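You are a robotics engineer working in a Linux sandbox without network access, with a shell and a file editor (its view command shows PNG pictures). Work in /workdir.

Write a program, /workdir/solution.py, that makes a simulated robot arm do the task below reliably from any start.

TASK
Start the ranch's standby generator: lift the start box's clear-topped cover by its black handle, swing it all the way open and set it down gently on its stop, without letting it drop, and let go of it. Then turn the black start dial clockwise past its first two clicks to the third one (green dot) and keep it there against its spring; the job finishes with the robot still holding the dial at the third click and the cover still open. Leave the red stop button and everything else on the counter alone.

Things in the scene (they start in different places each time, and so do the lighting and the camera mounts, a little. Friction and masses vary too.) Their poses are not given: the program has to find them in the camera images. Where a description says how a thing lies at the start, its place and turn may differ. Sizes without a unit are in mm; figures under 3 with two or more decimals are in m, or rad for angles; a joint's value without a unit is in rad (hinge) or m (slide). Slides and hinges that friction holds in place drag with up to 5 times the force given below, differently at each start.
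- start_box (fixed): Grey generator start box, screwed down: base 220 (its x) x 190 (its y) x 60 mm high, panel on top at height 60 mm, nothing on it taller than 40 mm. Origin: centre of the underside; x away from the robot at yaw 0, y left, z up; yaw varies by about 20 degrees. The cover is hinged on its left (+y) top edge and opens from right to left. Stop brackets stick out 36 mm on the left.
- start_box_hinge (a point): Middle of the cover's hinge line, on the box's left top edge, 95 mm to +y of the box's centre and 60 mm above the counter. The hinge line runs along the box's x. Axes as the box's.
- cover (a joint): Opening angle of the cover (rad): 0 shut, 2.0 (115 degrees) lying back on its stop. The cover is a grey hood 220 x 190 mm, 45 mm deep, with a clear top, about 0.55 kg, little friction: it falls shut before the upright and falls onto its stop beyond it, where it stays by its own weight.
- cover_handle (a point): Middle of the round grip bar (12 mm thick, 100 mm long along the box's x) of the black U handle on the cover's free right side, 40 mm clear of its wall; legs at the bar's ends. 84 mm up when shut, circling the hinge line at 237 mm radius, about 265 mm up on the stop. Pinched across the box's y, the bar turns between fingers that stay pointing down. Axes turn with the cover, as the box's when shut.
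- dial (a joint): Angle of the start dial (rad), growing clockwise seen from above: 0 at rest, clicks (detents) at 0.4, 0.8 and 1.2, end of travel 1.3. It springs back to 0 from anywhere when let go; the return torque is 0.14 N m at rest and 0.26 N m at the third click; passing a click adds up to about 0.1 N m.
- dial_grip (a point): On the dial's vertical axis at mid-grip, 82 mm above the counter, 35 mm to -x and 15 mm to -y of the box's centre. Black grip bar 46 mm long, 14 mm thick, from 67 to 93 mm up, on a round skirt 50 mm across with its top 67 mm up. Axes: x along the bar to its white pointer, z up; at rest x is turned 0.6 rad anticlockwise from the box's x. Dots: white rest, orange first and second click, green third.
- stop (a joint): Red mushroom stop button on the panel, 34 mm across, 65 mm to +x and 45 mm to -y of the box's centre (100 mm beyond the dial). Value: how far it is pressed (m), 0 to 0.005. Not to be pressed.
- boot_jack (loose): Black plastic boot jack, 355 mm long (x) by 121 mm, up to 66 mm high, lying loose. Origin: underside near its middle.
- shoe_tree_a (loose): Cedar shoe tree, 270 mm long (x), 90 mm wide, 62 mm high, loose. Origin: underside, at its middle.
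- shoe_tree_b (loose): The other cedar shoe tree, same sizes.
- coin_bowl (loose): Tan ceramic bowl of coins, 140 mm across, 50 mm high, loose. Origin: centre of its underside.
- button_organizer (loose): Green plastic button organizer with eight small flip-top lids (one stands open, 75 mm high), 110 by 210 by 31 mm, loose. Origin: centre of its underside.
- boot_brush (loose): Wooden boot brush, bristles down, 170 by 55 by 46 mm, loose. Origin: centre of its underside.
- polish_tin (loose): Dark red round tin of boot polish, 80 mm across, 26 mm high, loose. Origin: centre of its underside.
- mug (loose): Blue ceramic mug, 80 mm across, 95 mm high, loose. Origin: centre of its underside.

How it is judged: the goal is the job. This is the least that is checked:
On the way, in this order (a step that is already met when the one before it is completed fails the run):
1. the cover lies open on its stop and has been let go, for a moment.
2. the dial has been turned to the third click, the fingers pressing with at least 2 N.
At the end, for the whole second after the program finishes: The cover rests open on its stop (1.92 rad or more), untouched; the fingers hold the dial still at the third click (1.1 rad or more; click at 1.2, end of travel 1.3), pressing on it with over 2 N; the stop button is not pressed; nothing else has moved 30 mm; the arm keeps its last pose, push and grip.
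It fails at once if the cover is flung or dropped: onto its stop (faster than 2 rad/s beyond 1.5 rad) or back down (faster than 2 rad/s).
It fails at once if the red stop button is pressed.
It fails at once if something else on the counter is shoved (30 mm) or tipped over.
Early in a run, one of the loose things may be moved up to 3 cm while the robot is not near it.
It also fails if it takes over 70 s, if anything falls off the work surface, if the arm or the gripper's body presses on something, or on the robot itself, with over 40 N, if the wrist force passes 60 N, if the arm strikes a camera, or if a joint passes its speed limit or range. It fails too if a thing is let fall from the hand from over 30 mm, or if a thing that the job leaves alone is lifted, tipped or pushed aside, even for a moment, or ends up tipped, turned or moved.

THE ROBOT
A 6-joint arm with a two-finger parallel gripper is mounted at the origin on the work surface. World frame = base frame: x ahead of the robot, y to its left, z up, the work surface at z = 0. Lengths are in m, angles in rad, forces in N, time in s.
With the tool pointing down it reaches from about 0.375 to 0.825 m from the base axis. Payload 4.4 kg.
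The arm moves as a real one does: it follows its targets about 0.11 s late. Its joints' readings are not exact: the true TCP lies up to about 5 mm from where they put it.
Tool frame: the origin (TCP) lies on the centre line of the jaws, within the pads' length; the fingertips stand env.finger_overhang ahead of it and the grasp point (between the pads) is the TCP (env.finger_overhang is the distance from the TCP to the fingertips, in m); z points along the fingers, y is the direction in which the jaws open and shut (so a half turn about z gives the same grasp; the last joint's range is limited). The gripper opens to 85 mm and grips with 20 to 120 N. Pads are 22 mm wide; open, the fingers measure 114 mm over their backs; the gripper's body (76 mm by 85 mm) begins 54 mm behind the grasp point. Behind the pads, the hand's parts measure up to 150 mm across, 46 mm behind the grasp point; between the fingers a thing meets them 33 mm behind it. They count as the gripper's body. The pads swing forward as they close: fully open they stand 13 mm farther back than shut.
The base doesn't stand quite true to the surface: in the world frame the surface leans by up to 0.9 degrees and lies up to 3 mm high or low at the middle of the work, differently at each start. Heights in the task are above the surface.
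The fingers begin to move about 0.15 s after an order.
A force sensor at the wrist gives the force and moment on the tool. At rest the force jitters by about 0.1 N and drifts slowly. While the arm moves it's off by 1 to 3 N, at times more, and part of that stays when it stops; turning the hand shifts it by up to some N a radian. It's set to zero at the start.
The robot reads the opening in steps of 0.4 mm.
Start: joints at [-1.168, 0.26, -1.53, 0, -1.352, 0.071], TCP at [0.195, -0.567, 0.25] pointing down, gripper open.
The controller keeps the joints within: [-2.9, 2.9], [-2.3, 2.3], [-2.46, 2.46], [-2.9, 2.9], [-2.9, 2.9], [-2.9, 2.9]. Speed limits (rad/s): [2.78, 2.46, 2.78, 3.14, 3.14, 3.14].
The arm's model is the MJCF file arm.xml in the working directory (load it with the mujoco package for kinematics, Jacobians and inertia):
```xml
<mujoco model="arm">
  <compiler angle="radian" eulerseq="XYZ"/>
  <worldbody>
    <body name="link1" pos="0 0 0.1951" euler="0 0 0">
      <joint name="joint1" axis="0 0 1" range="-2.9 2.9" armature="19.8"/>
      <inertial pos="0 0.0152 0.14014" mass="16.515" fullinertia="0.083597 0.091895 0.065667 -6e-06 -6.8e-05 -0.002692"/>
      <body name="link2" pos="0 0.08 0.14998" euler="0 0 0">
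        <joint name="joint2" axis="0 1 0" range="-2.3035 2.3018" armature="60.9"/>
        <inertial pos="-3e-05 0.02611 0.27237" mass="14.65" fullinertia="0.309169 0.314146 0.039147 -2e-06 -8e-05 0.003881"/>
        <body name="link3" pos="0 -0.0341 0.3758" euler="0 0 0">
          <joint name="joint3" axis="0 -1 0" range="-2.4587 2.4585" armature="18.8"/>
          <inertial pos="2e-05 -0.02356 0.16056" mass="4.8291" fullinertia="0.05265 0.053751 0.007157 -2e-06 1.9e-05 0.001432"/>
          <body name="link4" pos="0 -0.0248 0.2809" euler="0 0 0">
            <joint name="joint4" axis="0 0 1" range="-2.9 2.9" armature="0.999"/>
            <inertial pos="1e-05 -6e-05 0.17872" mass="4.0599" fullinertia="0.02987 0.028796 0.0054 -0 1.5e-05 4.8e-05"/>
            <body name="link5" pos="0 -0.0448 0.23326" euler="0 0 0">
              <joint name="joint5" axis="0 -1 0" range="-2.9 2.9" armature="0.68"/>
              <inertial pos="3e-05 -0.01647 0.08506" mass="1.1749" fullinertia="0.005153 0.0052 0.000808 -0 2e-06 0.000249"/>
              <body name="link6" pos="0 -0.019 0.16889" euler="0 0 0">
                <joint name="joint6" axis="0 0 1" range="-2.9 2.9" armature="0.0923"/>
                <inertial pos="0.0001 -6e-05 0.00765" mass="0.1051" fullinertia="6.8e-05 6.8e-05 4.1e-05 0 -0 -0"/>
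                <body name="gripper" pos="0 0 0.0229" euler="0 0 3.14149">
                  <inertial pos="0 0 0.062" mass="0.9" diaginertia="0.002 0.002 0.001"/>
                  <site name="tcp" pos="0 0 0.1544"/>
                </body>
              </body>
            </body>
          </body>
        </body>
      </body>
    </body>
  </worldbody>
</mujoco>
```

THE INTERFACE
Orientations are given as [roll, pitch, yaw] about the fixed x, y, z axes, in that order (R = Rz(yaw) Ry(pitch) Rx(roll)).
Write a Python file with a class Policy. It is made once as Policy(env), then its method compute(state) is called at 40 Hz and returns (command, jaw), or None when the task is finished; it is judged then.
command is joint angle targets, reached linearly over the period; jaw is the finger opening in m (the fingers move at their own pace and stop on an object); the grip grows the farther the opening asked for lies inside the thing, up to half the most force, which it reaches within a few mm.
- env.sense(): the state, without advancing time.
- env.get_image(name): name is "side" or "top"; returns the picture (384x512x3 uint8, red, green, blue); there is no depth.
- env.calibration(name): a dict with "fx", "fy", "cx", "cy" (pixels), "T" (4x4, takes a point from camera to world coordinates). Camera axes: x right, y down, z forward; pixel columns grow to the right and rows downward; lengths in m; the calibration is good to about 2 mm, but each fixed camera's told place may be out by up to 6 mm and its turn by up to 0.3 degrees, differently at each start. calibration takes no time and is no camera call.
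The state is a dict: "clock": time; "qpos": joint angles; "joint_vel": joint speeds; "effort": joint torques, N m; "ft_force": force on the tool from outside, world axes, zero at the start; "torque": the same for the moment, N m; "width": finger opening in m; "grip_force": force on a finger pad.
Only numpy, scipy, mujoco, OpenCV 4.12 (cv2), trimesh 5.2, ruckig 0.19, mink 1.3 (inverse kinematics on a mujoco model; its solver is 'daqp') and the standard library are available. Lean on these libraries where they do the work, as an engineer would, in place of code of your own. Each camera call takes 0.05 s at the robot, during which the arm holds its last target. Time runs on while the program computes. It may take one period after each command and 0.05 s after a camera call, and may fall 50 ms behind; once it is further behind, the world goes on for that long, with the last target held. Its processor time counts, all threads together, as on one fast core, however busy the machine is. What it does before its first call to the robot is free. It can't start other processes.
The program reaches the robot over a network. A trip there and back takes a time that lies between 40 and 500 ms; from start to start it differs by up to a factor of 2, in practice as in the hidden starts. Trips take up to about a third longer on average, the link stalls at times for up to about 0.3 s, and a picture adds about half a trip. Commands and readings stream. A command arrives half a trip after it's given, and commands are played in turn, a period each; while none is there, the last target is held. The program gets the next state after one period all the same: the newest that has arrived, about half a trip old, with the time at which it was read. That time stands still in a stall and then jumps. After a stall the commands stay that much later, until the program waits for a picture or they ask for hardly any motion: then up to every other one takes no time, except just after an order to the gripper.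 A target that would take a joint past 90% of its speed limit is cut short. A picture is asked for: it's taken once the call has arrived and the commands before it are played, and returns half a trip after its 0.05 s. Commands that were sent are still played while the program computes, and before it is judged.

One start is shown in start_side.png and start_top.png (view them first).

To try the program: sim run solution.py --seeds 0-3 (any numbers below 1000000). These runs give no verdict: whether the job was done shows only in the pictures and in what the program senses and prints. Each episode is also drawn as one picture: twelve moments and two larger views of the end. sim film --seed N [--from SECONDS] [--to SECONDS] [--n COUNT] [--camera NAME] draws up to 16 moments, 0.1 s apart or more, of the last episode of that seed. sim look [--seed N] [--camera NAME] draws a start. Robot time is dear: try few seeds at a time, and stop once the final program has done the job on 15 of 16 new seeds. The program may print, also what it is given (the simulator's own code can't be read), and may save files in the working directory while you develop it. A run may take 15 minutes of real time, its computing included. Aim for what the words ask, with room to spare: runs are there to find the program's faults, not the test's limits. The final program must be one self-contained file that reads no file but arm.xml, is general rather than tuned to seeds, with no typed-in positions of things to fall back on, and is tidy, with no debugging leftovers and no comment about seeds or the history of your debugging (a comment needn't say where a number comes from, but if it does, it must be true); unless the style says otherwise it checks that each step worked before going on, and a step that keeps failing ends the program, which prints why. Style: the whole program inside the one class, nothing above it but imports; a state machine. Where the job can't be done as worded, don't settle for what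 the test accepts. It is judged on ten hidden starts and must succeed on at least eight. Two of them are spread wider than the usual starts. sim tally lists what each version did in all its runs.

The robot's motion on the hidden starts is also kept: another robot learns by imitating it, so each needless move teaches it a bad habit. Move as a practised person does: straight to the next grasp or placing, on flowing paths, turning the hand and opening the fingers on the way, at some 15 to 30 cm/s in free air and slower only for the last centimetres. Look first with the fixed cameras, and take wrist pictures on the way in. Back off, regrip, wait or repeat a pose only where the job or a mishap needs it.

View /workdir/start_side.png

View /workdir/start_top.png

```bash
cd /workdir; ls -la; sim --help; sim run --help; sim look --help; sim film --help; nproc; python -V
```

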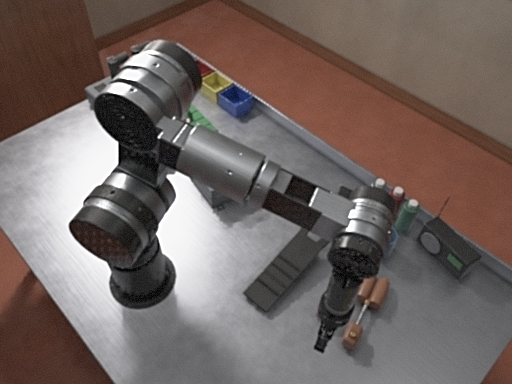

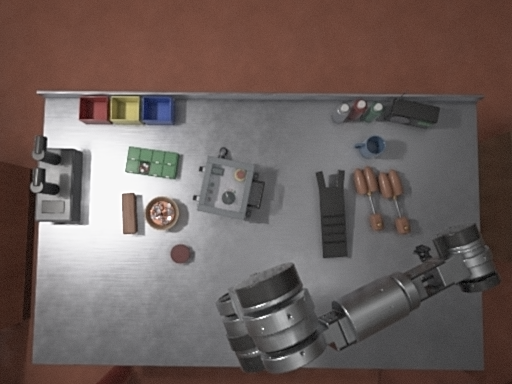

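```text
total 552
drwxr-xr-x  3 agent agent   4096 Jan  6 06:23 .
drwxr-xr-x 23 root  root    4096 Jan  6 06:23 ..
-rw-r--r--  1 agent agent   2074 Jan  1  1970 arm.xml
drwxr-xr-x  2 agent agent   4096 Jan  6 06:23 pics
-rw-r--r--  1 agent agent 288847 Jan  1  1970 start_side.png
-rw-r--r--  1 agent agent 257895 Jan  1  1970 start_top.png
usage: sim [-h] {run,look,film,tally} ...

positional arguments:
  {run,look,film,tally}

options:
  -h, --help            show this help message and exit
usage: sim run [-h] [--seeds SEEDS] [--film] program

positional arguments:
  program

options:
  -h, --help     show this help message and exit
  --seeds SEEDS
  --film
usage: sim look [-h] [--seed SEED] [--camera CAMERA]

options:
  -h, --help       show this help message and exit
  --seed SEED
  --camera CAMERA
usage: sim film [-h] [--seed SEED] [--from START] [--to STOP] [--n N]
                [--camera CAMERA]

options:
  -h, --help       show this help message and exit
  --seed SEED
  --from START
  --to STOP
  --n N
  --camera CAMERA
4
Python 3.13.15
```

```bash
cd /workdir; ls pics; mkdir -p data; cat > grab.py <<'E'
import numpy as np, cv2, pickle, time, os
class Policy:
    def __init__(s, env):
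        s.env=env
        print([a for a in dir(env) if not a.startswith('_')], env.finger_overhang)
    def compute(s, st):
        e=s.env
        d={n:e.calibration(n) for n in ('top','side')}
        d['im']={'top':[e.get_image('top') for i in range(2)],'side':[e.get_image('side')]}
        print(st, e.sense()['clock'])
        print(d['top'],d['side'])
        k=len(os.listdir('data'))
        pickle.dump(d,open(f'data/{time.time():.3f}.pkl','wb'))
        return None
E
sim run grab.py --seeds 0-1; ls data pics; sim look --seed 2 --camera top
```

```text
seed 0: ran (1.79 s)
  peaks (forces smoothed over 0.04 s; joint_speed as a share of its limit): {'wrist_N': 0.02, 'joint_speed': 0.0}
  printed:
    ['IKError', 'calibration', 'finger_overhang', 'get_image', 'sense'] 0.019
    {'clock': 0.0, 'qpos': array([-1.16781605e+00,  2.60491966e-01, -1.53041252e+00,  8.44189887e-05,
           -1.35170107e+00,  7.12498628e-02]), 'joint_vel': array([ 0.00058145, -0.00037159, -0.00098991, -0.00095763, -0.00132237,
            0.00011477]), 'effort': array([-3.09757444e-01, -7.20022925e+01,  4.67747481e+01, -1.31264042e+00,
            1.13231393e-02,  1.78893041e-03]), 'ft_force': array([0., 0., 0.]), 'torque': array([-3.17251912e-05, -4.46383576e-04,  2.70022067e-04]), 'grip_force': 0.0, 'width': 0.085579} 0.4583
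    {'fx': 380.2516507634659, 'fy': 380.2516507634659, 'cx': 256.1823779637599, 'cy': 197.89339188367904, 'T': array([[-0.00735402, -0.99702979,  0.07666493,  0.33833446],
           [-0.99994785,  0.00787552,  0.00650213, -0.02708885],
           [-0.00708659, -0.07661312, -0.99703571,  1.56126456],
           [ 0.        ,  0.        ,  0.        ,  1.        ]])} {'fx': 454.1018815134561, 'fy': 454.1018815134561, 'cx': 245.15480902599768, 'cy': 190.22449716442205, 'T': array([[ 0.7288693 , -0.52172095,  0.44334727, -0.26629612],
           [-0.68465122, -0.55399443,  0.47364847, -0.78279949],
           [-0.00150042, -0.64876608, -0.76098642,  1.30902112],
           [ 0.        ,  0.        ,  0.        ,  1.        ]])}
seed 1: ran (1.65 s)
  peaks (forces smoothed over 0.04 s; joint_speed as a share of its limit): {'wrist_N': 0.02, 'joint_speed': 0.0}
  printed:
    ['IKError', 'calibration', 'finger_overhang', 'get_image', 'sense'] 0.019
    {'clock': 0.0, 'qpos': array([-1.16780221e+00,  2.60515369e-01, -1.53044416e+00,  5.81745011e-05,
           -1.35169352e+00,  7.13115330e-02]), 'joint_vel': array([-4.05044057e-05,  4.66605836e-05, -1.31043319e-03, -6.29805435e-05,
            8.63846140e-04,  1.32204867e-03]), 'effort': array([ 6.06034139e-01, -7.23053155e+01,  3.60420971e+01, -1.26256742e+00,
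            6.97879744e-03,  4.18793358e-03]), 'ft_force': array([0., 0., 0.]), 'torque': array([0.00517384, 0.00344903, 0.00194956]), 'grip_force': 0.0, 'width': 0.085579} 0.3333
    {'fx': 380.2516507634659, 'fy': 380.2516507634659, 'cx': 256.1823779637599, 'cy': 197.89339188367904, 'T': array([[-2.01711339e-02, -9.97211276e-01,  7.18526008e-02,
             3.40060107e-01],
           [-9.99793818e-01,  2.02866813e-02,  8.78637850e-04,
            -2.18140598e-03],
           [-2.33383839e-03, -7.18200630e-02, -9.97414874e-01,
             1.58103480e+00],
           [ 0.00000000e+00,  0.00000000e+00,  0.00000000e+00,
             1.00000000e+00]])} {'fx': 454.1018815134561, 'fy': 454.1018815134561, 'cx': 245.15480902599768, 'cy': 190.22449716442205, 'T': array([[ 0.70854146, -0.55876583,  0.43098694, -0.25052445],
           [-0.7051988 , -0.53837006,  0.46135922, -0.75642139],
           [-0.02576131, -0.63082361, -0.7754985 ,  1.33624304],
           [ 0.        ,  0.        ,  0.        ,  1.        ]])}
2 run
data:
1799216670.223.pkl
1799216671.931.pkl

pics:
picture: /workdir/pics/look_1.png
```

```bash
cd /workdir; sed -i '/print/d' grab.py; sim run grab.py --seeds 2-15 | tail -3; cat > mont.py <<'E'
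import pickle,glob,cv2,numpy as np
fs=sorted(glob.glob('data/*.pkl'))
D=[pickle.load(open(f,'rb')) for f in fs]
for n in ('top','side'):
    ims=[d['im'][n][0][:,:,::-1] for d in D]
    cv2.imwrite(f'm_{n}.png',np.vstack([np.hstack(ims[i*4:i*4+4]) for i in range(4)]))
E
python mont.py
```

View /workdir/m_top.png

View /workdir/m_side.png

```text
seed 15: ran (1.69 s)
  peaks (forces smoothed over 0.04 s; joint_speed as a share of its limit): {'wrist_N': 0.03, 'joint_speed': 0.0}
14 run
```

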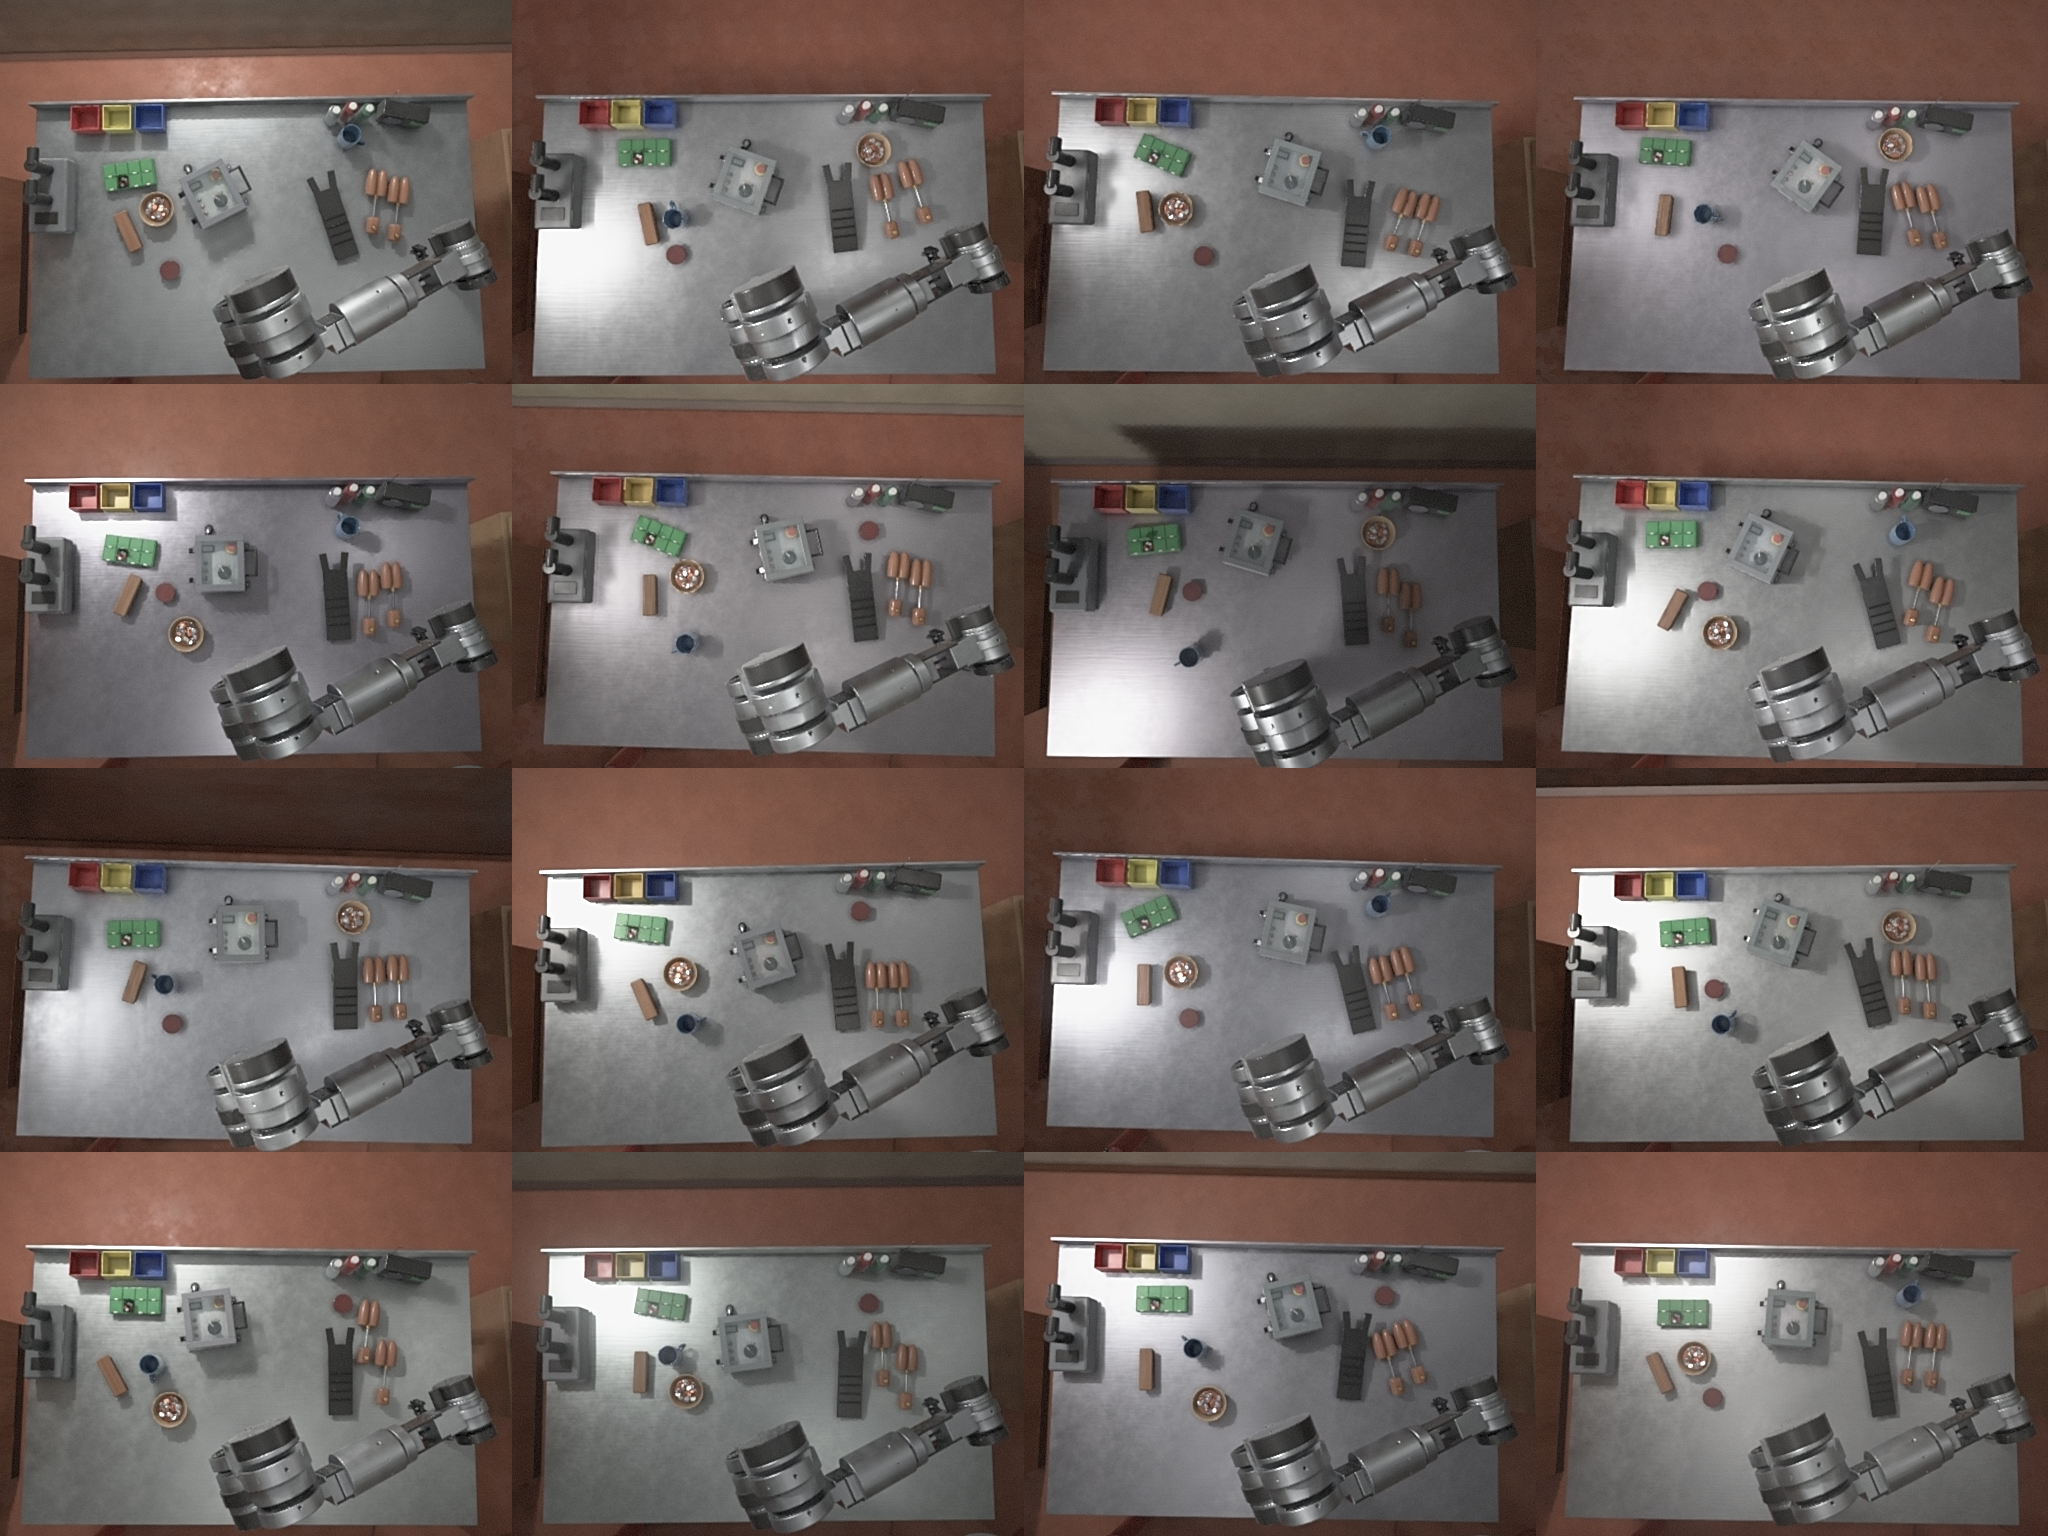

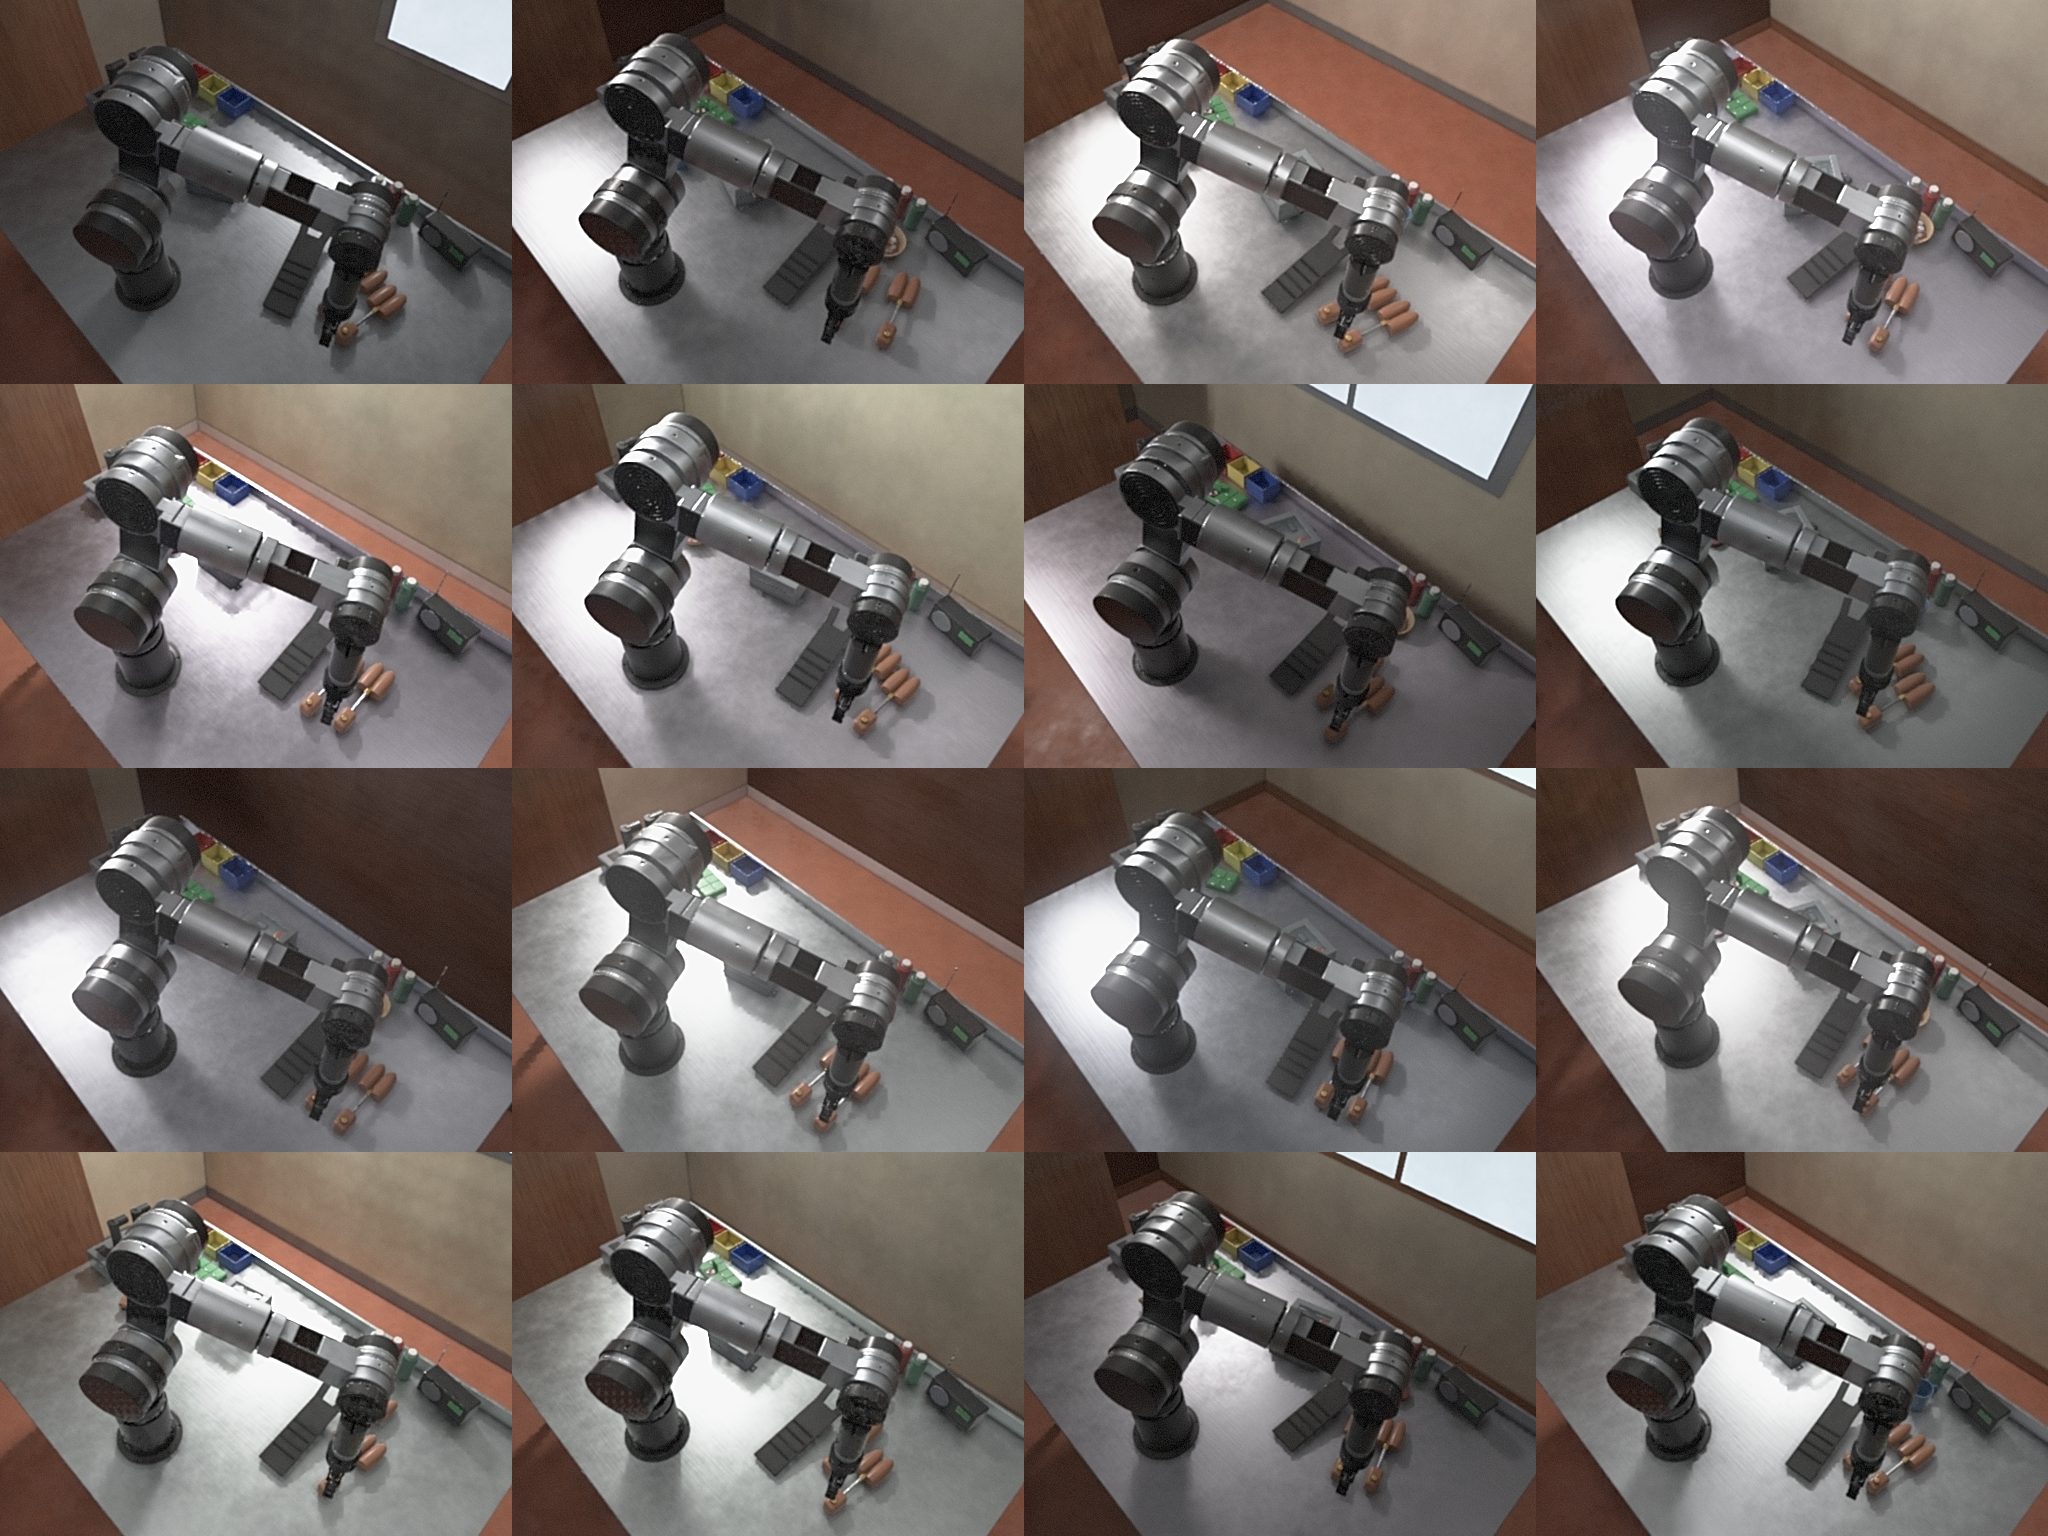

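```bash
cd /workdir; cat > rect.py <<'E'
import pickle,glob,cv2,numpy as np
fs=sorted(glob.glob('data/*.pkl'))
D=[pickle.load(open(f,'rb')) for f in fs]
def proj(c,P):
    T=c['T'];p=(P-T[:3,3])@T[:3,:3]
    return np.stack([c['fx']*p[...,0]/p[...,2]+c['cx'],c['fy']*p[...,1]/p[...,2]+c['cy']],-1)
def back(c,u,v,z):
    T=c['T'];d=T[:3,:3]@[(u-c['cx'])/c['fx'],(v-c['cy'])/c['fy'],1];return T[:3,3]+d*(z-T[2,3])/d[2]
def view(d,x,y,yaw,z,half=.2,res=.0008,img=None):
    g=np.arange(half,-half,-res);X,Y=np.meshgrid(g,g,indexing='ij')
    P=np.stack([x+np.cos(yaw)*X-np.sin(yaw)*Y,y+np.sin(yaw)*X+np.cos(yaw)*Y,z+0*X],-1)
    uv=proj(d['top'],P).astype('f4')
    im=np.mean(d['im']['top'],0).astype('f4') if img is None else img
    return cv2.remap(im,uv[...,0],uv[...,1],cv2.INTER_CUBIC)
px=[(213,190),(746,181),(1292,171),(1807,176),(221,564),(784,549),(1255,541),(1760,548),(238,934),(763,956),(1287,931),(1781,933),(209,1321),(749,1340),(1294,1309),(1791,1318)]
if __name__=='__main__':
    o=[]
    for d,(u,v) in zip(D,px):
        p=back(d['top'],u%512,v%384,.1);print(p)
        a=view(d,p[0],p[1],0,.1);o.append(np.clip(a*130/np.median(a),0,255).astype('u1')[:,:,::-1])
    cv2.imwrite('m.png',np.vstack([np.hstack(o[i*4:i*4+4]) for i in range(4)]))
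    print(np.std(D[0]['im']['top'][0].astype(float)-D[0]['im']['top'][1])/1.41)
E
python rect.py
```

View /workdir/m.png

```text
[0.48113941 0.16738783 0.1       ]
[0.5169268  0.06778452 0.1       ]
[ 0.56056626 -0.06074216  0.1       ]
[ 0.53910274 -0.05547854  0.1       ]
[0.51029314 0.12168564 0.1       ]
[ 0.56012443 -0.05248123  0.1       ]
[0.6133001  0.07920097 0.1       ]
[0.57453284 0.13423531 0.1       ]
[0.57028016 0.05086409 0.1       ]
[0.49698106 0.00989664 0.1       ]
[ 0.56586543 -0.04312643  0.1       ]
[0.57446524 0.04745629 0.1       ]
[0.56073785 0.17333364 0.1       ]
[0.48887513 0.07026741 0.1       ]
[ 0.58757727 -0.06303124  0.1       ]
[0.56092253 0.01470161 0.1       ]
1.9804219167576038
```

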